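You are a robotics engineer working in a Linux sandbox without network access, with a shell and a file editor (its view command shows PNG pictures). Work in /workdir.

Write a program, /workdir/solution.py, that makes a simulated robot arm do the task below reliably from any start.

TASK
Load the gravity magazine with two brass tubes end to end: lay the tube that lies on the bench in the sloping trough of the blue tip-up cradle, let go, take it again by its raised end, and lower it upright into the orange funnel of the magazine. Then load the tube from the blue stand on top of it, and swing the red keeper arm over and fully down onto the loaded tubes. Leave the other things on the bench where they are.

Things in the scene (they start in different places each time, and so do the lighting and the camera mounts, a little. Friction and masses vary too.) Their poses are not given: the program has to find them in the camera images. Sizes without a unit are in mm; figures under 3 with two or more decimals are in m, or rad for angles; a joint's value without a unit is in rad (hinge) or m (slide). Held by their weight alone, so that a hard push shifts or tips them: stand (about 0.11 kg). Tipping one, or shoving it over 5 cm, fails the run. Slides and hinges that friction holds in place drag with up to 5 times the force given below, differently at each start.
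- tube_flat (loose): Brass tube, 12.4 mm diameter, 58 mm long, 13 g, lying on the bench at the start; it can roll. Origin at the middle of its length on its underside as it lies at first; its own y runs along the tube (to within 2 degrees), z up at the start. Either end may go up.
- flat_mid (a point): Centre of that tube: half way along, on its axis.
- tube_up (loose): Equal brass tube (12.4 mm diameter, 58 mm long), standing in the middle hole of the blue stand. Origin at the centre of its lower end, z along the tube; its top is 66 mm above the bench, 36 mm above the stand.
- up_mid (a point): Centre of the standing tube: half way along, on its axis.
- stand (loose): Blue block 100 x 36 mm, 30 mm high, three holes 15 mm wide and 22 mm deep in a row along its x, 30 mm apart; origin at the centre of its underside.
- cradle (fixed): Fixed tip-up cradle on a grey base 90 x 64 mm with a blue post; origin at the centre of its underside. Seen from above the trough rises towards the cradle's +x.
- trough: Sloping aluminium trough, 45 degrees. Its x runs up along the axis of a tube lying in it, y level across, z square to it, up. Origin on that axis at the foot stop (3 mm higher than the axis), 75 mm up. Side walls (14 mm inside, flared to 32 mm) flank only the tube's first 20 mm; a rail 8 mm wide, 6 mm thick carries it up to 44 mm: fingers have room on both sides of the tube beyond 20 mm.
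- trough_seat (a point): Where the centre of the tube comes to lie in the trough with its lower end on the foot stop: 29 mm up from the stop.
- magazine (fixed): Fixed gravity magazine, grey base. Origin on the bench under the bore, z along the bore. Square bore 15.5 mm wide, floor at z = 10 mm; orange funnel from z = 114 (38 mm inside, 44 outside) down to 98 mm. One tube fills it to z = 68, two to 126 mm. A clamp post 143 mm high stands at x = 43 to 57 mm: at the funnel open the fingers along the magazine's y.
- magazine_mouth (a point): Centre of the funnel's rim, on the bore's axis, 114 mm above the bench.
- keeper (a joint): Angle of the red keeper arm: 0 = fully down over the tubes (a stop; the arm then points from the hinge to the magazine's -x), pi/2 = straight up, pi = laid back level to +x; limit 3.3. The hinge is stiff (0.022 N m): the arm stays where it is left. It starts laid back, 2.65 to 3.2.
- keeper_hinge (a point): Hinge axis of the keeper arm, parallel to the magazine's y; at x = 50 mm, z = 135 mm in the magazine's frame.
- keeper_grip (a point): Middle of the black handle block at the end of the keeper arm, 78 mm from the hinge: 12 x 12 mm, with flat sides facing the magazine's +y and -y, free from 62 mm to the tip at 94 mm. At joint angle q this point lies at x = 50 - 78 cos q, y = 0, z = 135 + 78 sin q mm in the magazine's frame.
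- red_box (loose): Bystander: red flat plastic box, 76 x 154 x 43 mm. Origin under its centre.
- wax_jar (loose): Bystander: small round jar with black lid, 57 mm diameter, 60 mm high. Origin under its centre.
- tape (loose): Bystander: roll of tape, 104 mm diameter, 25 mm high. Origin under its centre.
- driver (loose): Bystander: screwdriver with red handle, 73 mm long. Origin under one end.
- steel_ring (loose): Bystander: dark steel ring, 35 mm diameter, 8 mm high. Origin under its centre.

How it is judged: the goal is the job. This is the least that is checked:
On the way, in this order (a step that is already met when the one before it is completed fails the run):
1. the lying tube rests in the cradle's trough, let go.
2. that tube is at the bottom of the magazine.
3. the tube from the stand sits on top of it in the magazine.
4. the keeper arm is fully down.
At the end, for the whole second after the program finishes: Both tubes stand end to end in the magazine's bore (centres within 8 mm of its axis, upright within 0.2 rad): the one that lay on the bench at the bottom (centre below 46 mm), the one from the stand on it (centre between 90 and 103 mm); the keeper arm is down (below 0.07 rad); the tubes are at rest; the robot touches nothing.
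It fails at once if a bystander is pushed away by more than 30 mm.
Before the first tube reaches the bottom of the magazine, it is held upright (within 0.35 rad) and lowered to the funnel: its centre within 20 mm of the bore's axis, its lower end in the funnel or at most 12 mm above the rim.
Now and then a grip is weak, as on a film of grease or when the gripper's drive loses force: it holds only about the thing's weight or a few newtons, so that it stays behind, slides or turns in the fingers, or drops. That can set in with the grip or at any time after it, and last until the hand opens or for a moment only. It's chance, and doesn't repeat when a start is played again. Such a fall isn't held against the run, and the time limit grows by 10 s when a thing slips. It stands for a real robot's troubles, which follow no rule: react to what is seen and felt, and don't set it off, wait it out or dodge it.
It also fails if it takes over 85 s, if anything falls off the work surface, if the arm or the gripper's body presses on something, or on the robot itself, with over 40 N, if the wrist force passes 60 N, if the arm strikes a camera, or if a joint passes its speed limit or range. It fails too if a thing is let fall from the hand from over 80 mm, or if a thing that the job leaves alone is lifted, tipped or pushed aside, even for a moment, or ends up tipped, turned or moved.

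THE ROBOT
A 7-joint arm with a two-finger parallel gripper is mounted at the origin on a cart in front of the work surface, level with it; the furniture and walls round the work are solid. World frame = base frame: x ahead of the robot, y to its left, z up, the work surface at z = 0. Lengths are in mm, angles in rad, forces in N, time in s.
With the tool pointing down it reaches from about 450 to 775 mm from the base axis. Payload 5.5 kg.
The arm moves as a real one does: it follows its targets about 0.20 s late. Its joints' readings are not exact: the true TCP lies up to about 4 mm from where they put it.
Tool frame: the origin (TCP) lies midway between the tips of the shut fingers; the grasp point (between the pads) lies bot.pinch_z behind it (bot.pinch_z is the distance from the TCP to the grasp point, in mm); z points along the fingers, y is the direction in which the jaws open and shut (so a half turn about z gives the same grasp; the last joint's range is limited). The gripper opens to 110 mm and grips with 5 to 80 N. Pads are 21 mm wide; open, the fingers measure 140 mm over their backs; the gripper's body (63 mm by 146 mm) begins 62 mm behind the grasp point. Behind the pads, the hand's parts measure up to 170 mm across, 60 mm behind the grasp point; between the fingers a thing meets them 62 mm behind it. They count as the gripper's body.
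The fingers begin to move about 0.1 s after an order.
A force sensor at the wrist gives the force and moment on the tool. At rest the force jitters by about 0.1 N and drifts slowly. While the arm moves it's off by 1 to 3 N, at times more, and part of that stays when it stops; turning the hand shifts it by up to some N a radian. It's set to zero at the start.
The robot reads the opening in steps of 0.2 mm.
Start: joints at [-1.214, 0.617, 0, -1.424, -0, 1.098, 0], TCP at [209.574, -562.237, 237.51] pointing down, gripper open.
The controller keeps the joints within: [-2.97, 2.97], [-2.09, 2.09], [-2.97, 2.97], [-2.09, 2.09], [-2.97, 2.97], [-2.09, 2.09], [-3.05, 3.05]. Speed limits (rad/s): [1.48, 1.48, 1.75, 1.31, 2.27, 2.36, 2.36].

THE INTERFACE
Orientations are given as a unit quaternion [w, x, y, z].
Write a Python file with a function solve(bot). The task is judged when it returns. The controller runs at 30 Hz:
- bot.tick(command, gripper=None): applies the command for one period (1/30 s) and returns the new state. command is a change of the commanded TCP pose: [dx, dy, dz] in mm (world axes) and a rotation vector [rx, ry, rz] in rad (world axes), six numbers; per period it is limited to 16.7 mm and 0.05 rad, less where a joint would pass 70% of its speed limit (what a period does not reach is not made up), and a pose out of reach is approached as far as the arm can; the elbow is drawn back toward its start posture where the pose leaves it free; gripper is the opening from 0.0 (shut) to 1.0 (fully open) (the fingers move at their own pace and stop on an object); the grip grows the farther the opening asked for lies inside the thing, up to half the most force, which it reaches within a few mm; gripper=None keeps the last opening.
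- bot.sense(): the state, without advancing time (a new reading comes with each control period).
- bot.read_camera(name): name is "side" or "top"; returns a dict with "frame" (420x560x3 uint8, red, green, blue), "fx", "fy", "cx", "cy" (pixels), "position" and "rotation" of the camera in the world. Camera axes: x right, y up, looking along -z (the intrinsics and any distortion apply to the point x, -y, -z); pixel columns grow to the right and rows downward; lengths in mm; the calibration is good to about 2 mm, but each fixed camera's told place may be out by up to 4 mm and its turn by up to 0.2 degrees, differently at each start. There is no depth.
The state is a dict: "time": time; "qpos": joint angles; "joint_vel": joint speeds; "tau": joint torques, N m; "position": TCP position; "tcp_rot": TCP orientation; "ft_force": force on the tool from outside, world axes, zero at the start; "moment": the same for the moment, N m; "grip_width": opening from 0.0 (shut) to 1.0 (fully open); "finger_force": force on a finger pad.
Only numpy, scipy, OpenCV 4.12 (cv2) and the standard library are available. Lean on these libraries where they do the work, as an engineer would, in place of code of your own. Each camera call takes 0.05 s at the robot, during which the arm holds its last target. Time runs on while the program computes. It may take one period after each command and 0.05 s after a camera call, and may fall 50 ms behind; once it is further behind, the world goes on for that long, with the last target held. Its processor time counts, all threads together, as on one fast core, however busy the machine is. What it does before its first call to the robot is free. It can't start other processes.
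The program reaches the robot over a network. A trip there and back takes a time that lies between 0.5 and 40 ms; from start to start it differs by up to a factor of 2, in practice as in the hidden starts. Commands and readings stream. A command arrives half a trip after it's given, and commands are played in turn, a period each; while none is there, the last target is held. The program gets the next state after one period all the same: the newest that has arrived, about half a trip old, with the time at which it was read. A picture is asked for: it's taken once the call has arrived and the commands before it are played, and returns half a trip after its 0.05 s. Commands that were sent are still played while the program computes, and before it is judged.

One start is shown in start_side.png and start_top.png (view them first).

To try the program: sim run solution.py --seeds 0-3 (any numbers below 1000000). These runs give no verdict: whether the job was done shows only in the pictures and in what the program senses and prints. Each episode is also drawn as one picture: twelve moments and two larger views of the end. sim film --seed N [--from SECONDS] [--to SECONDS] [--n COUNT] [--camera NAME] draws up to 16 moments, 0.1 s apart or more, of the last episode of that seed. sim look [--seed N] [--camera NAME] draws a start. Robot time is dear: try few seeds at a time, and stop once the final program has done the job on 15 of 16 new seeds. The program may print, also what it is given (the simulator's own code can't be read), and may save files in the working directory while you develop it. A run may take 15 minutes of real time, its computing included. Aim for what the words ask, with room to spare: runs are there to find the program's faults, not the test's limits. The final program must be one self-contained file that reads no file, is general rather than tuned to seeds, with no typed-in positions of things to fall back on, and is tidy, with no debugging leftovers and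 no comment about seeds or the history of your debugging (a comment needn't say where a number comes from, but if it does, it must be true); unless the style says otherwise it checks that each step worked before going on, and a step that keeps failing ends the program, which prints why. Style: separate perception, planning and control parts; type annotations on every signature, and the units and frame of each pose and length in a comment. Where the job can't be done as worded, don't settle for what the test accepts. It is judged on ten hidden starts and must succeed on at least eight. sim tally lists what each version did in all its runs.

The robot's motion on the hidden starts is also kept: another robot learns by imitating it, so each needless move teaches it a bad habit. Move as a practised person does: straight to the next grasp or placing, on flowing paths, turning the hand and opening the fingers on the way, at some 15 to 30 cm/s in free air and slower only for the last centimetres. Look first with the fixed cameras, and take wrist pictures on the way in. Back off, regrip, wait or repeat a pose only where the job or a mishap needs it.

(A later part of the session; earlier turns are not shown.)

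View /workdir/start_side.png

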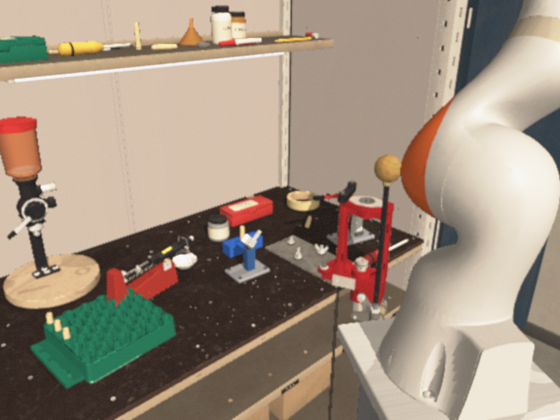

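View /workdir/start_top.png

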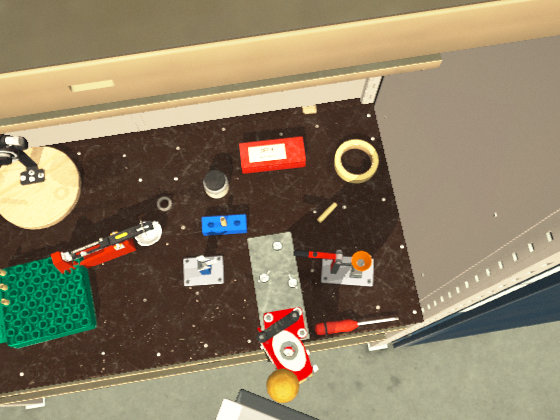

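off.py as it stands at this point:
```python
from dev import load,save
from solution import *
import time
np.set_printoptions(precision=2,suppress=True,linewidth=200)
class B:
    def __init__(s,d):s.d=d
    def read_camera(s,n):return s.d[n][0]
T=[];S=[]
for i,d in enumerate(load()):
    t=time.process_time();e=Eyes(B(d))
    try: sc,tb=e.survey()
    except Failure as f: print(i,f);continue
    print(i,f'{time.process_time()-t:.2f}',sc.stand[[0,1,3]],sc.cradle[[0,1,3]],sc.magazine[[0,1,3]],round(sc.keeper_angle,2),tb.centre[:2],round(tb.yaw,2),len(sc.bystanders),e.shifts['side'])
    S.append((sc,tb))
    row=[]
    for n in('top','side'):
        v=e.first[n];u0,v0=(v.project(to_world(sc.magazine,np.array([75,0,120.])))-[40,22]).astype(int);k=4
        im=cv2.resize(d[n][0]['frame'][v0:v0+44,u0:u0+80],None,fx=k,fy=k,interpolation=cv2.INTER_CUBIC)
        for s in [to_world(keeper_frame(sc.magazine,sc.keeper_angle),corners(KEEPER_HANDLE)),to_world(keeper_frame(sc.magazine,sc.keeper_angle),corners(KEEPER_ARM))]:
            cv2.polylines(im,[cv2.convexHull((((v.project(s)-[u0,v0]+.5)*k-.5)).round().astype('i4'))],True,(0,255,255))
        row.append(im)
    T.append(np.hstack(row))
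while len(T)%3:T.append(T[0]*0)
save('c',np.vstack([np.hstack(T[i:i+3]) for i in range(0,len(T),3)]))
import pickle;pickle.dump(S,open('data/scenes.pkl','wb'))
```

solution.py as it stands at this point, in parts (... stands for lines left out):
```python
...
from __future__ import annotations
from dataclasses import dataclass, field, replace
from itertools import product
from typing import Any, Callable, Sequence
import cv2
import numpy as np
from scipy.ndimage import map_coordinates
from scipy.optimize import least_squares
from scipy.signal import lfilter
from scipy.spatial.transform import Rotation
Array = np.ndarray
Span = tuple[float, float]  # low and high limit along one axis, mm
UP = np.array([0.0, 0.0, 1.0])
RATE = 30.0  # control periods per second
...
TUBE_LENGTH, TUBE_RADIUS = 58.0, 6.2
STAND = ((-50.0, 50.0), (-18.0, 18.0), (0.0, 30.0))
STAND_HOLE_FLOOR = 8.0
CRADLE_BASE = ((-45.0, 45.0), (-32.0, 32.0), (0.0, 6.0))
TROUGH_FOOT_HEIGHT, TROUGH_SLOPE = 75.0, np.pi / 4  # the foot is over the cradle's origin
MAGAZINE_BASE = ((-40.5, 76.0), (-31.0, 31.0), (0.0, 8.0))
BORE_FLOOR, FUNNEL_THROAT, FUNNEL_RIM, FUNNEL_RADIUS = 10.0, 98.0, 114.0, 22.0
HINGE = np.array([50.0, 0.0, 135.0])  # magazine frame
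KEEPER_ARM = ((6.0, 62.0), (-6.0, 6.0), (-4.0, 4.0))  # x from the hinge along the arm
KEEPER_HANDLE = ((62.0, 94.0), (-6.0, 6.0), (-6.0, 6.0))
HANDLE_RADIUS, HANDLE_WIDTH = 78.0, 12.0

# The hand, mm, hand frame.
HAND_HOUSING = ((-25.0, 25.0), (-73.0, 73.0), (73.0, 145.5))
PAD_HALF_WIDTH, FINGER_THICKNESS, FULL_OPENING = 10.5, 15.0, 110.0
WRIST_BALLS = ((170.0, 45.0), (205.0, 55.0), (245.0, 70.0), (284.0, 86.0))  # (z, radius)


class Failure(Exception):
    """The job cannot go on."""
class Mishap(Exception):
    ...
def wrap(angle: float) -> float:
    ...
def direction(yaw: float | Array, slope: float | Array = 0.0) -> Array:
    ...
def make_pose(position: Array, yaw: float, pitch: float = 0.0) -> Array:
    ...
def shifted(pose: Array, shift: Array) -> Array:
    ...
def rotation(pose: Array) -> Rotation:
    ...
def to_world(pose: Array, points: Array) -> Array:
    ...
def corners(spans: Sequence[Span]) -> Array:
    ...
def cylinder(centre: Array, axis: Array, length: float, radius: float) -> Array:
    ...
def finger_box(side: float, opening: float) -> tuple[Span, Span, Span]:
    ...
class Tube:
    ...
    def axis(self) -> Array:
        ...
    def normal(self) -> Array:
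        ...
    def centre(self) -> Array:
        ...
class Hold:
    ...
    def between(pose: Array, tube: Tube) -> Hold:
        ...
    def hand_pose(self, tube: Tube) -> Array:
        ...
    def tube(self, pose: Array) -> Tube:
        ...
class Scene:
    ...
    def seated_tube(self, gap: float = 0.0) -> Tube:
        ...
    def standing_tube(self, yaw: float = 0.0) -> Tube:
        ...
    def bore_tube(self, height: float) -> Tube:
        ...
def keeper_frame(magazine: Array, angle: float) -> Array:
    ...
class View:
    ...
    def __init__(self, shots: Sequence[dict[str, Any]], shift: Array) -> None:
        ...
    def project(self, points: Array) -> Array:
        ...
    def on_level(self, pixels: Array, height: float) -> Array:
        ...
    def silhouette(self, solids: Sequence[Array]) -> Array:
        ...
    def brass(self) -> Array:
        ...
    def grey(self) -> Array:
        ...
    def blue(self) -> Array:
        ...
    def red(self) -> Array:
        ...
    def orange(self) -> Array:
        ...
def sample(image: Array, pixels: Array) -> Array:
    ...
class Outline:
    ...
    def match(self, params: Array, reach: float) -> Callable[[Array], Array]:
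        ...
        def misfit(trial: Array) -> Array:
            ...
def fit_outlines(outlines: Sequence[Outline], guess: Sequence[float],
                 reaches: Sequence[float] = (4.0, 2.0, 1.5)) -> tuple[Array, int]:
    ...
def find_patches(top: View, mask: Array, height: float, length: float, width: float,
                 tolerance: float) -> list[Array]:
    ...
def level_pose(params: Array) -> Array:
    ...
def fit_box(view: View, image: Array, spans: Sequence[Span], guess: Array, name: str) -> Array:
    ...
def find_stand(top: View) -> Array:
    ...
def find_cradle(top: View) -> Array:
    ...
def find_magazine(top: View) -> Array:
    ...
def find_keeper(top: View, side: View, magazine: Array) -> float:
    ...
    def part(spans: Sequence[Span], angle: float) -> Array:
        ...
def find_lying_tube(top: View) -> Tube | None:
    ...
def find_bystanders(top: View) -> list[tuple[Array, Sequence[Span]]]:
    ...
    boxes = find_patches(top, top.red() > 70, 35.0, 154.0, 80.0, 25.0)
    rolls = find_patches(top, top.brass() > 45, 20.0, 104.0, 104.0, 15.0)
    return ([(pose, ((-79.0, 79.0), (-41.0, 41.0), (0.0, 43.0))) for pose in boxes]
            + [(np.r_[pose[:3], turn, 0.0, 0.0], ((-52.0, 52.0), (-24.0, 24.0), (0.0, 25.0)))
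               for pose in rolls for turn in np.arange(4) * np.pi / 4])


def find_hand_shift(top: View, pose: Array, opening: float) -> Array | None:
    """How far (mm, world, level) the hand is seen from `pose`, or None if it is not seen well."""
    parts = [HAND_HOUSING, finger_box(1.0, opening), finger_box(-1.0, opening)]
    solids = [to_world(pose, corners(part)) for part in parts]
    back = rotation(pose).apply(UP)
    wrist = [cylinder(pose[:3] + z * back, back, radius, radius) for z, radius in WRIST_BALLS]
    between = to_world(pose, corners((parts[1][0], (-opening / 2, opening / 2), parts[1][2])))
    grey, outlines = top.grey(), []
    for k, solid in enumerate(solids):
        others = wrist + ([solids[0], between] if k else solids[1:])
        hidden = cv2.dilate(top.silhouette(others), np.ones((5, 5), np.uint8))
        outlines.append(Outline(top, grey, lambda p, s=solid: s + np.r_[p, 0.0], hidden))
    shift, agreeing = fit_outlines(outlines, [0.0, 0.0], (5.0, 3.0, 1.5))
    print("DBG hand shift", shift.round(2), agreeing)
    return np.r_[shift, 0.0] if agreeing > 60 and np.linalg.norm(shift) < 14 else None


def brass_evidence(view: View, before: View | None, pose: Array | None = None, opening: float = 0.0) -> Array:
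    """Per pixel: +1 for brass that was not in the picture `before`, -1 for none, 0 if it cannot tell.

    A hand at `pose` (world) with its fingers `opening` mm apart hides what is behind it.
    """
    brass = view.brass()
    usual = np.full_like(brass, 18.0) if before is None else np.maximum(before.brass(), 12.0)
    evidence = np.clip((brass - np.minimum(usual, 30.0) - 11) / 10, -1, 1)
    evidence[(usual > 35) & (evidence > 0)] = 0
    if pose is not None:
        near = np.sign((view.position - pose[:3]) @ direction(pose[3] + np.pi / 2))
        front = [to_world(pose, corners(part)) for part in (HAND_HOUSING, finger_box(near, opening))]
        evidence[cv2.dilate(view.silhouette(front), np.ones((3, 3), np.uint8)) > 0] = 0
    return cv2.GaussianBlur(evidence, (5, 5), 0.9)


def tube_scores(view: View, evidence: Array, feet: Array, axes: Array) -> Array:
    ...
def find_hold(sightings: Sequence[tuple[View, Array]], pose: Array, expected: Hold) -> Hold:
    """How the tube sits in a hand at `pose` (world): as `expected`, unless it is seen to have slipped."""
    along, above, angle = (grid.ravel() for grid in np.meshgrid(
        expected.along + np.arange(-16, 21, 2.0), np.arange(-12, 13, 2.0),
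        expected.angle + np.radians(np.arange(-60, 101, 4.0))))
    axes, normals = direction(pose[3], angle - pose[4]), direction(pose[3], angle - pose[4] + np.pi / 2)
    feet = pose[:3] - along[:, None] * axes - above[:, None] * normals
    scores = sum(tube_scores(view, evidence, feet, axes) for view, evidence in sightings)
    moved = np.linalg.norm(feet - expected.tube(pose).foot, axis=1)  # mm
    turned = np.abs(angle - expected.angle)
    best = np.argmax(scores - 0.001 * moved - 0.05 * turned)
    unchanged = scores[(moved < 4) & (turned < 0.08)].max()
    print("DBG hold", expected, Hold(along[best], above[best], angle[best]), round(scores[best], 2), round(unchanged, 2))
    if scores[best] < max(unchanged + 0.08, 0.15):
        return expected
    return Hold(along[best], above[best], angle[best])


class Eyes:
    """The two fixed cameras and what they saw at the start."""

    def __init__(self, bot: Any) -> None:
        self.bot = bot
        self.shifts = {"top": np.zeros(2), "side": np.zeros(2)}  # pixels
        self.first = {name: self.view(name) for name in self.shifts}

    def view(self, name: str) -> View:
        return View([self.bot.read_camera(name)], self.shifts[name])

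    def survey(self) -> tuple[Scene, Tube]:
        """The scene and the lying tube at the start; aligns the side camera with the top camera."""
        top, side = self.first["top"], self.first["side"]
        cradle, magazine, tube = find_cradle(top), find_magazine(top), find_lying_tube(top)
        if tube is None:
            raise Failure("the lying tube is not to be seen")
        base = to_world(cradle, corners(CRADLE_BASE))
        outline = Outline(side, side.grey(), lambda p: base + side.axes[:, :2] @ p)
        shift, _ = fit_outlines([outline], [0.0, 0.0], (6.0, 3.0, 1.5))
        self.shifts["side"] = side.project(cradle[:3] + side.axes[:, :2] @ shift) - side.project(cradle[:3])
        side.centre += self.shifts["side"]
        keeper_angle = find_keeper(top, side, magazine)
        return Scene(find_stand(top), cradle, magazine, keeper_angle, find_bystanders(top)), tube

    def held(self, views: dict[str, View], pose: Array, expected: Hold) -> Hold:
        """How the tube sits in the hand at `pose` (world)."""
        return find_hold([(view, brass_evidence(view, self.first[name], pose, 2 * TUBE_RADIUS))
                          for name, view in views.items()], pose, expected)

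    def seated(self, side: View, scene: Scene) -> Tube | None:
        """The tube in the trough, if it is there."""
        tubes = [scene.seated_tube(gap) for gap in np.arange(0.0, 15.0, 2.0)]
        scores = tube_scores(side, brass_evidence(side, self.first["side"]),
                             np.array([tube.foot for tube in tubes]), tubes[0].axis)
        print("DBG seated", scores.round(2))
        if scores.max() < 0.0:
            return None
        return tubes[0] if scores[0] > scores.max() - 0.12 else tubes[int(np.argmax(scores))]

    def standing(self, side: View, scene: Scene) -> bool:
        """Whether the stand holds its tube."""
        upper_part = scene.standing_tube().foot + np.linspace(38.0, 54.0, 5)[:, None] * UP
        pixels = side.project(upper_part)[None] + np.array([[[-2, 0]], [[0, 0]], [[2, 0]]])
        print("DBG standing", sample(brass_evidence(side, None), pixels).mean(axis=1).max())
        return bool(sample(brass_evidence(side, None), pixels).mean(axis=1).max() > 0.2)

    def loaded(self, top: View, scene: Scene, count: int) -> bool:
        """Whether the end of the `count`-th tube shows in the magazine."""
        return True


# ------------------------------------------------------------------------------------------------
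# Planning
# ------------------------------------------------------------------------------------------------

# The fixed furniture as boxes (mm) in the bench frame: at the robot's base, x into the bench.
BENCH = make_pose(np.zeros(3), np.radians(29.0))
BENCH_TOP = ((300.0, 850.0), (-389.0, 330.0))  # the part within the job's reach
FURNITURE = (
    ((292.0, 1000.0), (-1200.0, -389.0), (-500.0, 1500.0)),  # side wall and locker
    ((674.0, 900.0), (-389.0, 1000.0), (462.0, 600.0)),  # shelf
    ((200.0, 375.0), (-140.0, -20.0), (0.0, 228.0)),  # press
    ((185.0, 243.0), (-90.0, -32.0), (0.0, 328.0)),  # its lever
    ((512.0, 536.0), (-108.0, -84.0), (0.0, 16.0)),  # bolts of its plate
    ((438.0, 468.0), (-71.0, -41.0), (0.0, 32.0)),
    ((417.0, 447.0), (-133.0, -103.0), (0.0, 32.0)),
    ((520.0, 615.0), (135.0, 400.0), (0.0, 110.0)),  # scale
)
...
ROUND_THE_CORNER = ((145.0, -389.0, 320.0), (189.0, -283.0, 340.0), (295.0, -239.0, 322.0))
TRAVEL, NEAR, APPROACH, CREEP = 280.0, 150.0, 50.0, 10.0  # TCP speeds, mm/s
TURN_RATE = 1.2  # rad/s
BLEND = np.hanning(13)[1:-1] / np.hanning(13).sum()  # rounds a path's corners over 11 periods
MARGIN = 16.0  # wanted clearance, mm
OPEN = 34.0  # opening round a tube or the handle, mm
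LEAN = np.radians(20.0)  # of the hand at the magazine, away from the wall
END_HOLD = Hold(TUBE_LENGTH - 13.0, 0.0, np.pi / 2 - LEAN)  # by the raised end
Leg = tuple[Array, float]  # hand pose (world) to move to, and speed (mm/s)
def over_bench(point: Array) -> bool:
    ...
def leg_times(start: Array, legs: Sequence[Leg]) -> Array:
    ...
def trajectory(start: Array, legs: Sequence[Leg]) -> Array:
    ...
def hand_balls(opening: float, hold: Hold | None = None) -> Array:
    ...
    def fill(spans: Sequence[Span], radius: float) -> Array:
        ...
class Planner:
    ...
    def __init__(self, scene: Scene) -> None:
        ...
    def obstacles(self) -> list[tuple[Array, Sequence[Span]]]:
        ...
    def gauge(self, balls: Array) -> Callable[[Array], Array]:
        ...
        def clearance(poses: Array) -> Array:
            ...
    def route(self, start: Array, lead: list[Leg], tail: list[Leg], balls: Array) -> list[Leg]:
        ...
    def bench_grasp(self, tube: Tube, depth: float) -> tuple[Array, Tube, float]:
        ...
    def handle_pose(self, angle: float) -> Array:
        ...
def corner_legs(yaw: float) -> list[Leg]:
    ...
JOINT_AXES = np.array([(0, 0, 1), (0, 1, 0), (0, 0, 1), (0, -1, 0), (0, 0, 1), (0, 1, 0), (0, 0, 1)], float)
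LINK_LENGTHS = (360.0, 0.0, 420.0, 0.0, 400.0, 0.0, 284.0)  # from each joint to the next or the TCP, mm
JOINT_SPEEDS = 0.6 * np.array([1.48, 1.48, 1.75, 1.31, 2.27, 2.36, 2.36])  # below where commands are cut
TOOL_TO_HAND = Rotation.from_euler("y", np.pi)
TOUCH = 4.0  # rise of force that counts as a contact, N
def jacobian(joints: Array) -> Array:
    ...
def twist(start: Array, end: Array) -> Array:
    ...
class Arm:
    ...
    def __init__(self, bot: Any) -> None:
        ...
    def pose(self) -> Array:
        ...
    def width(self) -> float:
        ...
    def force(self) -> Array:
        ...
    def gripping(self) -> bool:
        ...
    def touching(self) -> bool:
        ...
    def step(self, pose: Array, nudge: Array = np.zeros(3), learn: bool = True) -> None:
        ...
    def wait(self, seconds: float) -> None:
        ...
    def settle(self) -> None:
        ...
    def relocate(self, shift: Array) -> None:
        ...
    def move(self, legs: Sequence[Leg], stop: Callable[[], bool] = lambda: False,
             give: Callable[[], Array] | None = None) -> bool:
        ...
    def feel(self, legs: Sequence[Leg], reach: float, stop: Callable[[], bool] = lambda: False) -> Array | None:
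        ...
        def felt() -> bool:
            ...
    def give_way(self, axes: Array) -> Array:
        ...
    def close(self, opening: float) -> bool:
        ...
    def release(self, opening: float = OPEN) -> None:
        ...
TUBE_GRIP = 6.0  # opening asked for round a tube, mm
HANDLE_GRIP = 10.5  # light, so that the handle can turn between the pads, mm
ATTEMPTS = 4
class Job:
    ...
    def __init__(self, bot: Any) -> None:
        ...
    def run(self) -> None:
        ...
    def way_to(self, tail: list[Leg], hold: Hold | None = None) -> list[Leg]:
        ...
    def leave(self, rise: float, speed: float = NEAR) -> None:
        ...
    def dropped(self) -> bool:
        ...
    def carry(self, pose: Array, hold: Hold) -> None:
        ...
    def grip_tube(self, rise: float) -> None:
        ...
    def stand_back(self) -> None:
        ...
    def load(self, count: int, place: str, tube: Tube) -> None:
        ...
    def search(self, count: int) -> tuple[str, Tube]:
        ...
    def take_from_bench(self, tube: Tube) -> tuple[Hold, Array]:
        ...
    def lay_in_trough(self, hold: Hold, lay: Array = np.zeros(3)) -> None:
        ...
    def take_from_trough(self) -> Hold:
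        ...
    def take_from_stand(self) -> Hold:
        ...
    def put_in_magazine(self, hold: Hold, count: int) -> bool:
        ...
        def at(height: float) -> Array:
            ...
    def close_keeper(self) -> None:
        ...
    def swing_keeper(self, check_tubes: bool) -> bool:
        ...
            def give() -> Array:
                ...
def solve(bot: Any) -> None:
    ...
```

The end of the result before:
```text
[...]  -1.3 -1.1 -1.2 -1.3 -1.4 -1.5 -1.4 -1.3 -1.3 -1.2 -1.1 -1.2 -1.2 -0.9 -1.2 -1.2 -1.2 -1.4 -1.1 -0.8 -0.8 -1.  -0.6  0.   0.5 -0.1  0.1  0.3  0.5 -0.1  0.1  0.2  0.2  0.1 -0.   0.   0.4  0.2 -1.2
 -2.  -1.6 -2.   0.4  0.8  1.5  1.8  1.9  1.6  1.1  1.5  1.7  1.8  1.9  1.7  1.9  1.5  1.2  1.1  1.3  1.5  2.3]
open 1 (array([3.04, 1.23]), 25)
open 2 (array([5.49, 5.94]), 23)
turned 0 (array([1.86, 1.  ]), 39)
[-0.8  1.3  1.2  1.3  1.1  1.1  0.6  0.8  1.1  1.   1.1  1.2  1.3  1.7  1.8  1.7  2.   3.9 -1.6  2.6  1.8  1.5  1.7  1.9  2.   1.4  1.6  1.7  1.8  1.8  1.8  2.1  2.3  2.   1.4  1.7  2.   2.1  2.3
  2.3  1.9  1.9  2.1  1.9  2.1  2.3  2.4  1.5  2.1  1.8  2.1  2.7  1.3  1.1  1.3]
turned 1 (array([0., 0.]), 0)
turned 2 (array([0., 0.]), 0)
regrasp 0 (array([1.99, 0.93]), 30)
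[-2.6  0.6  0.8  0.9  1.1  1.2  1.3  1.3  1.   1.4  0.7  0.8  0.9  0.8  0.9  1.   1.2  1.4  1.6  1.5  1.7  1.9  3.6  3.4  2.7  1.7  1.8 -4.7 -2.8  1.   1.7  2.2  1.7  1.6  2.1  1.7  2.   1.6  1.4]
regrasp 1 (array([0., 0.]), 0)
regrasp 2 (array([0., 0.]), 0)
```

```bash
cd /workdir; python3 - <<'E'
s=open('solution.py').read()
s=s.replace("(73.0, 145.5))","(74.5, 146.5))")
a=s.index("def find_hand_shift");b=s.index("def brass_evidence")
s=s[:a]+'''def find_hand_shift(top: View, pose: Array, opening: float) -> Array | None:
    """How far (mm, world, level) the hand's housing is seen from `pose`; None if it is not seen well."""
    back = rotation(pose).apply(UP)
    others = [cylinder(pose[:3] + z * back, back, radius, 0.8 * radius) for z, radius in WRIST_BALLS]
    others += [to_world(pose, corners(finger_box(side, opening)[:2] + ((0.0, 40.0),))) for side in (-1.0, 1.0)]
    housing = to_world(pose, corners(HAND_HOUSING))
    outline = Outline(top, top.grey(), lambda p: housing + np.r_[p, 0.0], top.silhouette(others))
    shift, agreeing = fit_outlines([outline], [0.0, 0.0], (5.0, 3.0, 1.5))
    print("DBG hand shift", shift.round(2), agreeing)
    return np.r_[shift, 0.0] if agreeing > 45 and np.linalg.norm(shift) < 14 else None


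'''+s[b:]
s=s.replace("scores - 0.001 * moved - 0.05 * turned)","scores - 0.001 * moved - 0.05 * turned - 0.005 * np.abs(above - expected.above))")
s=s.replace("unchanged + 0.08,","unchanged + 0.08 * len(sightings),")
s=s.replace("((512.0, 536.0), (-108.0, -84.0)","((508.0, 532.0), (-107.0, -83.0)").replace("((438.0, 468.0), (-71.0, -41.0)","((436.0, 466.0), (-70.0, -40.0)").replace("(-133.0, -103.0)","(-131.0, -101.0)")
open('solution.py','w').write(s)
E
export OMP_NUM_THREADS=1; python3 off2.py | head -6
cat > mc.py <<'E'
from solution import *
import pickle,time,sys
np.set_printoptions(precision=2,suppress=True,linewidth=200)
S=pickle.load(open('data/scenes.pkl','rb'))
rng=np.random.default_rng(0)
for _ in range(int(sys.argv[1])):
    a,b,c=[S[i] for i in rng.integers(28,size=3)]
    y=rng.uniform(0,np.pi);S.append((replace(a[0],magazine=b[0].magazine,keeper_angle=rng.uniform(2.65,3.2)),Tube(c[1].centre-29*direction(y),y,0)))
for i,(sc,tb) in enumerate(S):
    P=Planner(sc);t=time.process_time()
    try:
        pose,sq,op=P.bench_grasp(tb,3.7);t1=time.process_time()-t;hold=Hold.between(pose,sq)
        g=P.gauge(hand_balls(op))(np.array([shifted(pose,r*UP) for r in(0,25,55)])).min()
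        out=f'{i} grasp yaw {pose[3]:.2f} pitch {pose[4]:.2f} s {hold.along:.0f} op {op:.0f} gap {g:.0f} {t1:.2f}s |'
        def R(start,lead,tail,balls):
            global out
            t=time.process_time();L=P.route(start,lead,tail,balls);t=time.process_time()-t
            T=trajectory(start,L);k=leg_times(start,L)*RATE+8
            f=start + lfilter([0.28], [1.0, -0.72], T - start, axis=0)
            gap=P.gauge(balls)(f[int(k[len(lead)]):int(k[len(L)-len(tail)+1])+1]).min()
            out+=f' v{len(L)-len(lead)-len(tail)} g{gap:.0f} z{T[:,2].max():.0f} T{len(T)/30:.1f} c{t:.2f} |'
        st=np.array([209.6,-562,237.5,-1.214,0,0])
        R(st,corner_legs(st[3]),[(shifted(pose,55*UP),TRAVEL),(pose,NEAR)],hand_balls(op))
        seat=sc.seated_tube(6);over=replace(seat, foot=seat.foot + 22 * seat.axis + 36 * seat.normal)
        R(pose,[(shifted(pose,55*UP),NEAR)],[(hold.hand_pose(over),TRAVEL)],hand_balls(12.4,hold))
        p=END_HOLD.hand_pose(sc.seated_tube());hi=END_HOLD.hand_pose(sc.bore_tube(164));lo=END_HOLD.hand_pose(sc.bore_tube(76))
        R(p,[(shifted(p,40*UP),NEAR)],[(hi,TRAVEL)],hand_balls(12.4,END_HOLD))
        q=END_HOLD.hand_pose(sc.standing_tube(BENCH[3]-np.pi/2+.15))
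        R(lo,[(shifted(lo,30*UP),NEAR)],[(shifted(q,36*UP),TRAVEL),(q,NEAR)],hand_balls(OPEN))
        R(q,[(shifted(q,42*UP),NEAR)],[(hi,TRAVEL)],hand_balls(12.4,END_HOLD))
        h=P.handle_pose(sc.keeper_angle)
        R(lo,[(shifted(lo,30*UP),NEAR)],[(shifted(h,42*UP),TRAVEL),(h,NEAR)],hand_balls(OPEN))
        B=hand_balls(OPEN);B=B[B[:,2]>62]
        out+=f' body {P.gauge(B)(np.array([p,q,shifted(q,42*UP),lo,h,P.handle_pose(1.57),shifted(P.handle_pose(0),45*UP)])).round()}'
        print(out)
    except Failure as f: print(i,'FAIL',f,tb.centre,tb.yaw,sc.magazine)
E
python3 mc.py 40
```

```text
{'top': array([0., 0.]), 'side': array([-0.28,  2.57])}
DBG hand shift [1.34 0.06] 167
DBG hand shift [ 1.57 -0.1 ] 139
DBG hand shift [ 1.58 -0.15] 150
DBG hand shift [ 1.03 -1.08] 82
DBG hand shift [ 1.14 -1.17] 76
0 grasp yaw -2.15 pitch -0.21 s 38 op 34 gap 30 0.01s | v1 g17 z337 T4.1 c0.02 | v1 g8 z146 T1.9 c0.00 | v1 g6 z224 T1.7 c0.01 | v2 g19 z181 T2.0 c0.01 | v0 g-3 z209 T1.8 c0.00 | v2 g20 z194 T1.4 c0.00 | body [40. 10. 51. 17.  4. 41. 59.]
1 grasp yaw -2.36 pitch 0.00 s 38 op 34 gap 49 0.00s | v2 g16 z337 T4.2 c0.01 | v1 g9 z145 T1.9 c0.00 | v1 g4 z209 T1.7 c0.00 | v1 g17 z204 T2.1 c0.01 | v0 g-4 z209 T1.8 c0.00 | v1 g22 z186 T1.4 c0.00 | body [30. 14. 53. 26. 35. 47. 64.]
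2 grasp yaw -1.74 pitch 0.00 s 38 op 34 gap 28 0.00s | v2 g19 z337 T4.2 c0.02 | v1 g8 z145 T1.8 c0.00 | v1 g4 z209 T1.7 c0.00 | v2 g19 z181 T2.1 c0.01 | v0 g-5 z209 T1.9 c0.00 | v1 g22 z182 T1.3 c0.00 | body [59. 12. 46. 34. 37. 58. 74.]
3 grasp yaw -2.07 pitch 0.00 s 38 op 34 gap 53 0.00s | v1 g16 z337 T4.1 c0.01 | v1 g8 z145 T1.9 c0.00 | v1 g2 z209 T1.7 c0.01 | v2 g23 z210 T2.2 c0.02 | v0 g-4 z209 T1.8 c0.00 | v1 g19 z201 T1.3 c0.00 | body [38. 10. 52. 27. -3. 39. 74.]
4 grasp yaw -1.26 pitch 0.00 s 38 op 34 gap 22 0.00s | v2 g18 z337 T4.2 c0.02 | v1 g11 z145 T1.9 c0.01 | v1 g4 z209 T1.8 c0.00 | v1 g16 z193 T2.1 c0.01 | v0 g-8 z209 T1.8 c0.00 | v1 g23 z185 T1.4 c0.00 | body [49. 14. 54. 34. 36. 63. 71.]
5 grasp yaw -0.32 pitch 0.21 s 38 op 39 gap 29 0.01s | v2 g20 z337 T4.2 c0.02 | v1 g17 z235 T2.2 c0.02 | v1 g4 z209 T1.6 c0.00 | v2 g22 z210 T2.2 c0.02 | v0 g-8 z209 T1.8 c0.00 | v0 g18 z190 T1.3 c0.00 | body [51. 16. 49. 34. 34. 70. 67.]
6 grasp yaw -2.26 pitch 0.00 s 38 op 34 gap 51 0.00s | v1 g16 z337 T4.1 c0.01 | v1 g8 z145 T2.1 c0.00 | v1 g4 z209 T1.8 c0.01 | v2 g18 z210 T2.1 c0.02 | v0 g-5 z209 T1.8 c0.00 | v2 g19 z199 T1.4 c0.00 | body [40. 19. 56. 14. 20. 43. 53.]
7 grasp yaw -0.26 pitch 0.00 s 38 op 34 gap 34 0.00s | v0 g20 z337 T4.2 c0.00 | v2 g8 z146 T1.8 c0.00 | v2 g3 z215 T1.6 c0.00 | v2 g24 z210 T2.1 c0.01 | v0 g-7 z209 T1.7 c0.00 | v0 g17 z186 T1.3 c0.00 | body [36. 11. 52. 33. 34. 60. 57.]
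8 grasp yaw -0.22 pitch 0.21 s 38 op 39 gap 24 0.01s | v2 g18 z337 T4.3 c0.03 | v1 g8 z151 T1.8 c0.01 | v1 g4 z209 T1.8 c0.00 | v1 g17 z204 T2.1 c0.02 | v0 g-5 z209 T1.9 c0.00 | v1 g23 z189 T1.4 c0.00 | body [20. 35. 47. 34. 35. 62. 77.]
9 grasp yaw 1.26 pitch 0.42 s 38 op 39 gap 26 0.01s | v2 g13 z392 T5.1 c0.05 | v1 g8 z148 T2.7 c0.00 | v1 g4 z209 T1.8 c0.01 | v1 g18 z218 T2.1 c0.02 | v0 g-7 z209 T1.7 c0.00 | v0 g15 z194 T1.3 c0.00 | body [35. 12. 53. 17. 33. 48. 49.]
10 grasp yaw -1.23 pitch 0.00 s 38 op 34 gap 16 0.01s | v2 g19 z337 T4.1 c0.02 | v1 g9 z145 T1.8 c0.01 | v1 g4 z209 T1.7 c0.01 | v1 g13 z193 T2.0 c0.01 | v0 g-4 z209 T1.8 c0.00 | v2 g14 z201 T1.4 c0.00 | body [30. 16. 49. 11. 30. 47. 42.]
11 grasp yaw -1.68 pitch -0.21 s 38 op 44 gap 23 0.01s | v1 g19 z337 T4.1 c0.02 | v1 g8 z146 T1.8 c0.00 | v1 g4 z209 T1.6 c0.00 | v2 g15 z180 T1.9 c0.01 | v0 g-3 z209 T1.7 c0.00 | v2 g11 z183 T1.4 c0.01 | body [ 9. 17. 55. 12.  6. 41. 54.]
12 grasp yaw -2.04 pitch 0.00 s 38 op 34 gap 26 0.01s | v2 g17 z337 T4.1 c0.02 | v1 g8 z145 T1.8 c0.00 | v1 g0 z213 T1.8 c0.00 | v1 g17 z176 T2.0 c0.01 | v0 g-4 z209 T1.9 c0.00 | v1 g19 z185 T1.4 c0.00 | body [40. 13. 53. 34. 10. 46. 85.]
13 grasp yaw -2.35 pitch 0.00 s 38 op 34 gap 44 0.00s | v1 g17 z337 T4.1 c0.02 | v1 g8 z145 T2.2 c0.00 | v1 g4 z209 T1.7 c0.00 | v2 g18 z209 T2.1 c0.02 | v0 g-8 z209 T1.7 c0.00 | v0 g16 z184 T1.3 c0.00 | body [46. 18. 55. 16. 34. 52. 40.]
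14 grasp yaw -0.34 pitch 0.00 s 38 op 34 gap 20 0.00s | v1 g17 z337 T4.1 c0.02 | v1 g8 z145 T1.8 c0.00 | v1 g4 z209 T1.8 c0.00 | v1 g17 z176 T2.0 c0.01 | v0 g-4 z209 T1.8 c0.00 | v1 g10 z185 T1.4 c0.00 | body [60. 10. 48. 34. -1. 44. 87.]
15 grasp yaw -0.38 pitch 0.00 s 46 op 34 gap 20 0.01s | v1 g14 z337 T4.1 c0.02 | v1 g13 z198 T2.2 c0.02 | v1 g4 z209 T1.7 c0.00 | v1 g17 z193 T2.0 c0.01 | v0 g-7 z209 T1.8 c0.00 | v1 g23 z187 T1.4 c0.00 | body [22. 34. 47. 34. 36. 65. 56.]
16 grasp yaw -2.38 pitch 0.00 s 38 op 34 gap 36 0.00s | v1 g17 z337 T4.1 c0.02 | v1 g8 z145 T2.1 c0.00 | v1 g4 z209 T1.8 c0.01 | v2 g23 z210 T2.2 c0.02 | v0 g-7 z209 T1.8 c0.00 | v0 g18 z190 T1.3 c0.00 | body [35. 10. 51. 34. 33. 52. 84.]
17 grasp yaw -1.18 pitch 0.00 s 38 op 34 gap 27 0.01s | v1 g17 z337 T4.1 c0.01 | v1 g8 z145 T1.8 c0.00 | v1 g4 z209 T1.7 c0.00 | v2 g20 z180 T2.0 c0.01 | v0 g-7 z209 T1.8 c0.00 | v1 g21 z177 T1.3 c0.00 | body [41. 10. 49. 24. 38. 55. 49.]
18 grasp yaw -2.11 pitch 0.00 s 38 op 34 gap 25 0.00s | v2 g17 z337 T4.1 c0.02 | v1 g9 z145 T2.0 c0.00 | v1 g4 z209 T1.8 c0.00 | v1 g16 z193 T2.0 c0.01 | v0 g-6 z209 T1.8 c0.00 | v1 g23 z185 T1.4 c0.00 | body [13. 33. 59. 32. 27. 47. 72.]
19 grasp yaw -0.45 pitch 0.00 s 38 op 34 gap 26 0.00s | v1 g18 z337 T4.1 c0.01 | v1 g9 z175 T1.9 c0.01 | v1 g3 z209 T1.7 c0.00 | v2 g25 z210 T2.1 c0.02 | v0 g-6 z209 T1.8 c0.00 | v0 g17 z186 T1.3 c0.00 | body [44. 15. 45. 27. 34. 61. 44.]
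20 grasp yaw -0.47 pitch 0.00 s 38 op 34 gap 47 0.00s | v0 g24 z337 T4.1 c0.00 | v1 g8 z145 T1.8 c0.00 | v1 g4 z224 T1.7 c0.01 | v2 g15 z250 T2.4 c0.03 | v0 g-4 z209 T1.8 c0.00 | v1 g16 z200 T1.3 c0.00 | body [37.  6. 46. 23. -6. 38. 70.]
21 FAIL there is no clear way for the hand [591.03  74.03   6.2 ] 1.1905696338152014 [524.11  11.29   0.     1.74   0.     0.  ]
22 grasp yaw -0.91 pitch 0.21 s 46 op 34 gap 18 0.01s | v1 g14 z337 T4.1 c0.02 | v1 g8 z152 T1.7 c0.00 | v1 g4 z209 T1.6 c0.00 | v1 g17 z193 T2.0 c0.01 | v0 g-7 z209 T1.8 c0.00 | v1 g23 z186 T1.4 c0.00 | body [49. 10. 52. 34. 36. 60. 66.]
23 grasp yaw -0.46 pitch 0.00 s 38 op 34 gap 31 0.00s | v1 g18 z337 T4.1 c0.00 | v1 g8 z145 T1.8 c0.00 | v2 g3 z216 T1.8 c0.00 | v2 g18 z181 T2.1 c0.01 | v0 g-4 z209 T1.9 c0.00 | v1 g17 z190 T1.4 c0.00 | body [41. 10. 48. 34. -1. 41. 80.]
24 grasp yaw -2.38 pitch 0.00 s 38 op 34 gap 32 0.00s | v2 g19 z337 T4.1 c0.02 | v1 g8 z145 T2.1 c0.00 | v2 g2 z216 T1.8 c0.00 | v2 g16 z181 T2.0 c0.01 | v0 g-5 z209 T1.8 c0.00 | v2 g18 z189 T1.4 c0.00 | body [57. 12. 52. 17. 10. 40. 61.]
25 grasp yaw -1.76 pitch 0.00 s 38 op 34 gap 56 0.01s | v1 g18 z337 T4.1 c0.01 | v1 g8 z145 T1.9 c0.00 | v1 g3 z209 T1.9 c0.01 | v2 g17 z210 T2.2 c0.02 | v0 g-4 z209 T1.9 c0.00 | v1 g22 z203 T1.3 c0.00 | body [20. 16. 54. 30.  8. 39. 75.]
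26 grasp yaw -0.49 pitch 0.00 s 38 op 34 gap 46 0.00s | v1 g18 z337 T4.1 c0.01 | v1 g8 z145 T1.8 c0.00 | v1 g4 z209 T1.8 c0.00 | v1 g16 z176 T2.0 c0.01 | v0 g-5 z209 T1.8 c0.00 | v1 g8 z183 T1.4 c0.00 | body [40. 10. 51. 33. -1. 41. 78.]
27 grasp yaw -1.06 pitch 0.00 s 38 op 34 gap 36 0.01s | v1 g17 z337 T4.2 c0.01 | v1 g8 z145 T1.7 c0.00 | v1 g4 z209 T1.7 c0.00 | v1 g16 z177 T2.0 c0.01 | v0 g-4 z209 T1.9 c0.00 | v1 g6 z175 T1.3 c0.00 | body [12. 19. 52. 34.  4. 45. 88.]
28 grasp yaw 0.13 pitch 0.00 s 38 op 34 gap 39 0.00s | v1 g16 z337 T4.1 c0.01 | v2 g8 z168 T2.1 c0.01 | v1 g4 z209 T1.7 c0.01 | v1 g23 z230 T2.2 c0.02 | v0 g-7 z209 T1.8 c0.00 | v0 g19 z197 T1.3 c0.00 | body [41. 10. 48. 24. 33. 55. 49.]
29 grasp yaw -0.27 pitch 0.00 s 38 op 34 gap 27 0.00s | v1 g15 z337 T4.1 c0.02 | v2 g8 z167 T1.8 c0.01 | v1 g4 z209 T1.6 c0.00 | v1 g17 z193 T2.0 c0.01 | v0 g-8 z209 T1.8 c0.00 | v1 g23 z187 T1.4 c0.00 | body [50. 11. 52. 34. 36. 63. 71.]
30 grasp yaw -0.20 pitch 0.00 s 38 op 34 gap 54 0.00s | v0 g33 z337 T4.2 c0.00 | v1 g8 z145 T1.9 c0.00 | v1 g4 z209 T1.6 c0.00 | v1 g19 z204 T2.1 c0.01 | v0 g-4 z209 T1.9 c0.00 | v1 g3 z183 T1.4 c0.00 | body [ 12.  19.  52.  23. -11.  38.  70.]
31 grasp yaw -0.45 pitch 0.21 s 38 op 34 gap 24 0.01s | v2 g16 z337 T4.1 c0.02 | v1 g11 z146 T1.9 c0.01 | v1 g3 z209 T1.8 c0.01 | v2 g17 z210 T2.2 c0.02 | v0 g-5 z209 T1.9 c0.00 | v0 g19 z196 T1.3 c0.00 | body [22. 34. 47. 32. 30. 47. 72.]
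32 grasp yaw -0.43 pitch 0.00 s 38 op 34 gap 40 0.00s | v0 g20 z337 T4.1 c0.00 | v1 g8 z145 T1.8 c0.00 | v1 g4 z209 T1.7 c0.00 | v1 g18 z204 T2.1 c0.01 | v0 g-5 z209 T1.8 c0.00 | v2 g14 z195 T1.4 c0.00 | body [ 54.  10.  47.  23. -11.  38.  70.]
33 FAIL there is no clear way for the hand [583.38 102.44   6.2 ] 1.3279110688808478 [516.94  -8.03   0.     1.71   0.     0.  ]
34 grasp yaw -1.11 pitch 0.00 s 38 op 34 gap 23 0.01s | v1 g21 z337 T4.1 c0.02 | v1 g8 z145 T1.8 c0.00 | v2 g2 z216 T1.8 c0.01 | v1 g19 z204 T2.2 c0.01 | v0 g-3 z209 T1.9 c0.00 | v2 g12 z193 T1.4 c0.00 | body [40. 10. 51. 27. -9. 39. 74.]
35 grasp yaw -0.01 pitch 0.00 s 38 op 34 gap 27 0.00s | v1 g17 z337 T4.2 c0.02 | v1 g9 z197 T2.2 c0.02 | v1 g4 z209 T1.8 c0.00 | v2 g20 z180 T1.9 c0.01 | v0 g-7 z209 T1.7 c0.00 | v1 g21 z177 T1.3 c0.00 | body [13. 33. 59. 34. 38. 66. 68.]
36 grasp yaw -0.98 pitch 0.21 s 38 op 34 gap 19 0.01s | v1 g16 z337 T4.1 c0.01 | v2 g7 z148 T1.8 c0.00 | v1 g4 z209 T1.6 c0.00 | v2 g26 z210 T2.1 c0.02 | v0 g-6 z209 T1.7 c0.00 | v0 g17 z183 T1.3 c0.00 | body [30. 16. 49. 27. 34. 61. 44.]
37 grasp yaw -0.87 pitch 0.00 s 38 op 34 gap 22 0.01s | v1 g18 z337 T4.1 c0.01 | v2 g9 z146 T1.9 c0.01 | v1 g6 z224 T1.8 c0.01 | v2 g17 z180 T2.0 c0.01 | v0 g-4 z209 T1.8 c0.00 | v2 g19 z192 T1.4 c0.00 | body [13. 33. 59. 17. 10. 40. 61.]
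38 grasp yaw -0.35 pitch 0.21 s 38 op 34 gap 20 0.01s | v1 g17 z337 T4.2 c0.03 | v1 g7 z146 T1.8 c0.00 | v1 g4 z209 T1.8 c0.00 | v1 g16 z176 T2.1 c0.01 | v0 g-5 z209 T1.9 c0.00 | v1 g21 z178 T1.3 c0.00 | body [30. 16. 49. 34. 38. 62. 77.]
39 grasp yaw -1.35 pitch 0.00 s 38 op 34 gap 26 0.01s | v1 g20 z337 T4.1 c0.02 | v1 g8 z145 T1.8 c0.00 | v1 g3 z209 T1.8 c0.01 | v2 g17 z181 T2.0 c0.01 | v0 g-3 z209 T1.8 c0.00 | v1 g22 z194 T1.4 c0.00 | body [46. 18. 55. 34. -0. 44. 87.]
40 grasp yaw -2.17 pitch -0.21 s 38 op 39 gap 20 0.01s | v2 g19 z337 T4.1 c0.02 | v1 g8 z146 T1.8 c0.00 | v1 g4 z209 T1.7 c0.00 | v2 g15 z210 T2.2 c0.02 | v0 g-6 z209 T1.8 c0.00 | v1 g21 z179 T1.3 c0.00 | body [37.  6. 46. 34. 32. 52. 84.]
41 grasp yaw -0.92 pitch 0.21 s 38 op 39 gap 18 0.01s | v1 g20 z337 T4.1 c0.02 | v1 g9 z146 T2.0 c0.01 | v1 g4 z209 T1.7 c0.00 | v1 g19 z218 T2.1 c0.02 | v0 g-8 z209 T1.7 c0.00 | v0 g19 z194 T1.3 c0.00 | body [35. 12. 53. 33. 33. 60. 57.]
42 grasp yaw -2.39 pitch 0.00 s 38 op 34 gap 55 0.00s | v1 g22 z337 T4.1 c0.02 | v1 g8 z145 T1.9 c0.00 | v1 g4 z209 T1.7 c0.00 | v1 g17 z177 T2.0 c0.01 | v0 g-3 z209 T1.9 c0.00 | v1 g7 z182 T1.4 c0.00 | body [30. 16. 49. 34. -1. 41. 80.]
43 grasp yaw -2.09 pitch 0.00 s 38 op 34 gap 40 0.01s | v1 g19 z337 T4.2 c0.02 | v1 g8 z145 T1.9 c0.00 | v1 g2 z209 T1.7 c0.00 | v2 g21 z210 T2.2 c0.02 | v0 g-8 z209 T1.8 c0.00 | v0 g19 z192 T1.3 c0.00 | body [49. 10. 52. 34. 33. 58. 74.]
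44 grasp yaw -2.42 pitch 0.00 s 38 op 34 gap 54 0.01s | v1 g17 z337 T4.1 c0.01 | v1 g8 z145 T2.2 c0.00 | v1 g3 z213 T1.8 c0.01 | v1 g18 z204 T2.1 c0.01 | v0 g-5 z209 T1.8 c0.00 | v0 g20 z196 T1.3 c0.00 | body [57. 12. 52. 34. 13. 46. 85.]
45 grasp yaw 0.62 pitch 0.00 s 38 op 34 gap 29 0.01s | v1 g15 z337 T4.3 c0.02 | v1 g15 z235 T2.5 c0.03 | v1 g3 z209 T1.6 c0.00 | v2 g15 z210 T2.1 c0.02 | v0 g-8 z209 T1.7 c0.00 | v0 g19 z194 T1.3 c0.00 | body [47. 10. 52. 34. 33. 65. 56.]
46 grasp yaw -1.03 pitch 0.00 s 38 op 34 gap 21 0.01s | v2 g16 z337 T4.2 c0.02 | v1 g12 z160 T1.9 c0.01 | v1 g3 z209 T1.8 c0.01 | v2 g22 z210 T2.2 c0.02 | v0 g-7 z209 T1.8 c0.00 | v0 g18 z190 T1.3 c0.00 | body [41. 10. 49. 34. 33. 52. 84.]
47 FAIL there is no clear way for the hand [599.65 109.38   6.2 ] 1.1470274223088868 [524.11  11.29   0.     1.74   0.     0.  ]
48 grasp yaw -2.02 pitch -0.21 s 31 op 39 gap 24 0.01s | v2 g17 z337 T4.1 c0.02 | v1 g8 z141 T1.9 c0.00 | v1 g4 z209 T1.7 c0.00 | v2 g20 z180 T1.9 c0.01 | v0 g-6 z209 T1.7 c0.00 | v1 g21 z178 T1.3 c0.00 | body [60. 10. 48. 24. 38. 55. 49.]
49 grasp yaw -2.07 pitch -0.21 s 31 op 39 gap 20 0.01s | v2 g13 z468 T5.2 c0.04 | v2 g7 z141 T1.9 c0.03 | v1 g4 z209 T1.8 c0.00 | v1 g17 z193 T2.0 c0.01 | v0 g-8 z209 T1.8 c0.00 | v1 g23 z186 T1.4 c0.00 | body [20. 16. 54. 34. 36. 70. 67.]
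50 grasp yaw -1.70 pitch 0.00 s 38 op 34 gap 26 0.01s | v2 g19 z337 T4.1 c0.02 | v1 g8 z145 T1.9 c0.00 | v1 g3 z209 T1.8 c0.00 | v2 g19 z181 T2.0 c0.01 | v0 g-4 z209 T1.8 c0.00 | v1 g13 z185 T1.4 c0.00 | body [35. 12. 53. 34.  4. 45. 88.]
51 grasp yaw -1.48 pitch 0.00 s 38 op 34 gap 26 0.01s | v1 g17 z337 T4.1 c0.01 | v1 g8 z145 T1.8 c0.00 | v1 g4 z209 T1.6 c0.00 | v1 g16 z203 T2.0 c0.01 | v0 g-5 z209 T1.7 c0.00 | v1 g14 z199 T1.4 c0.01 | body [40. 10. 51. 12.  6. 41. 54.]
52 grasp yaw -0.91 pitch 0.00 s 38 op 34 gap 37 0.01s | v0 g25 z337 T4.2 c0.00 | v1 g8 z145 T1.8 c0.00 | v1 g4 z209 T1.6 c0.00 | v1 g16 z176 T1.9 c0.01 | v0 g-5 z209 T1.8 c0.00 | v2 g10 z182 T1.4 c0.00 | body [49. 12. 46. 12.  6. 41. 54.]
53 grasp yaw -0.33 pitch 0.21 s 46 op 44 gap 23 0.01s | v2 g25 z337 T4.1 c0.03 | v1 g9 z199 T2.0 c0.02 | v1 g4 z209 T1.6 c0.00 | v2 g14 z180 T1.9 c0.01 | v0 g-8 z209 T1.7 c0.00 | v1 g21 z178 T1.3 c0.00 | body [37.  6. 46. 34. 38. 70. 67.]
54 grasp yaw -0.43 pitch 0.21 s 46 op 34 gap 20 0.01s | v1 g16 z337 T4.1 c0.02 | v1 g8 z152 T1.9 c0.00 | v1 g4 z209 T1.8 c0.00 | v1 g17 z176 T2.0 c0.01 | v0 g-3 z209 T1.8 c0.00 | v1 g7 z177 T1.3 c0.00 | body [13. 33. 59. 34.  4. 45. 88.]
55 grasp yaw 0.47 pitch 0.00 s 38 op 34 gap 57 0.00s | v0 g19 z337 T4.1 c0.00 | v1 g8 z145 T2.2 c0.00 | v1 g4 z209 T1.8 c0.00 | v2 g18 z181 T2.1 c0.01 | v0 g-3 z209 T1.9 c0.00 | v1 g4 z179 T1.4 c0.00 | body [40. 10. 51. 34. -1. 41. 80.]
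56 grasp yaw -1.63 pitch 0.00 s 38 op 34 gap 25 0.01s | v1 g19 z337 T4.1 c0.02 | v1 g8 z145 T1.7 c0.00 | v1 g4 z209 T1.7 c0.01 | v1 g16 z193 T2.1 c0.01 | v0 g-4 z209 T1.8 c0.00 | v2 g17 z204 T1.4 c0.00 | body [30. 16. 49. 17. 12. 40. 61.]
57 grasp yaw -0.24 pitch 0.00 s 38 op 34 gap 57 0.00s | v0 g24 z337 T4.1 c0.00 | v2 g9 z146 T1.9 c0.01 | v1 g3 z209 T1.7 c0.01 | v2 g20 z210 T2.2 c0.02 | v0 g-4 z209 T1.8 c0.00 | v2 g17 z203 T1.4 c0.00 | body [41. 10. 48. 17. 12. 40. 61.]
58 grasp yaw -0.22 pitch 0.00 s 38 op 34 gap 34 0.01s | v2 g16 z337 T4.1 c0.01 | v1 g16 z234 T2.3 c0.03 | v1 g4 z209 T1.7 c0.00 | v1 g23 z229 T2.1 c0.02 | v0 g-8 z209 T1.7 c0.00 | v0 g19 z196 T1.3 c0.00 | body [ 9. 17. 55. 34. 33. 65. 56.]
59 grasp yaw 1.41 pitch 0.42 s 38 op 44 gap 21 0.02s | v1 g5 z337 T4.9 c0.06 | v1 g8 z148 T2.9 c0.00 | v1 g3 z209 T1.7 c0.00 | v1 g22 z230 T2.2 c0.02 | v0 g-7 z209 T1.8 c0.00 | v0 g19 z196 T1.3 c0.00 | body [40. 13. 53. 34. 33. 60. 66.]
60 grasp yaw -0.76 pitch 0.00 s 38 op 34 gap 34 0.01s | v1 g17 z337 T4.1 c0.01 | v1 g8 z145 T1.8 c0.00 | v1 g2 z209 T1.8 c0.01 | v1 g18 z204 T2.1 c0.01 | v0 g-4 z209 T1.8 c0.00 | v2 g15 z196 T1.4 c0.00 | body [ 20.  16.  54.  23. -11.  38.  70.]
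61 grasp yaw 0.21 pitch 0.00 s 38 op 34 gap 63 0.00s | v0 g20 z337 T4.1 c0.00 | v1 g8 z145 T2.0 c0.00 | v1 g4 z209 T1.8 c0.00 | v1 g21 z204 T2.2 c0.01 | v0 g-4 z209 T1.9 c0.00 | v2 g10 z186 T1.4 c0.00 | body [40. 10. 51. 30.  0. 39. 75.]
62 grasp yaw -1.79 pitch 0.00 s 31 op 34 gap 22 0.01s | v1 g18 z337 T4.1 c0.02 | v1 g8 z140 T1.9 c0.00 | v1 g4 z209 T1.7 c0.00 | v2 g19 z181 T2.0 c0.01 | v0 g-6 z209 T1.8 c0.00 | v1 g20 z177 T1.3 c0.00 | body [41. 10. 49. 26. 35. 47. 64.]
63 grasp yaw -2.33 pitch 0.00 s 38 op 34 gap 58 0.00s | v1 g16 z337 T4.0 c0.01 | v1 g8 z145 T2.1 c0.00 | v1 g3 z209 T1.9 c0.01 | v2 g25 z210 T2.1 c0.02 | v0 g-4 z209 T1.8 c0.00 | v1 g17 z197 T1.4 c0.00 | body [35. 12. 53. 27. -5. 39. 74.]
64 grasp yaw 0.39 pitch 0.00 s 38 op 34 gap 62 0.00s | v0 g31 z337 T4.1 c0.00 | v2 g11 z147 T2.0 c0.00 | v1 g4 z209 T1.7 c0.01 | v1 g19 z204 T2.1 c0.01 | v0 g-4 z209 T1.8 c0.00 | v2 g17 z202 T1.4 c0.00 | body [51. 16. 49. 17. 11. 40. 61.]
65 grasp yaw -1.66 pitch -0.21 s 38 op 39 gap 18 0.01s | v2 g14 z337 T4.2 c0.02 | v2 g7 z146 T2.0 c0.01 | v1 g4 z209 T1.8 c0.00 | v2 g19 z181 T2.0 c0.01 | v0 g-8 z209 T1.8 c0.00 | v1 g22 z181 T1.3 c0.00 | body [40. 19. 56. 34. 37. 60. 66.]
66 FAIL there is no clear way for the hand [584.96 100.64   6.2 ] 1.2971521168603863 [515.55  19.36   0.     1.72   0.     0.  ]
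67 grasp yaw -0.13 pitch 0.00 s 38 op 34 gap 60 0.00s | v0 g21 z337 T4.2 c0.00 | v1 g8 z145 T1.9 c0.00 | v1 g3 z209 T1.8 c0.01 | v2 g18 z181 T2.1 c0.01 | v0 g-5 z209 T1.9 c0.00 | v1 g20 z193 T1.4 c0.00 | body [20. 35. 47. 34.  0. 41. 80.]
```

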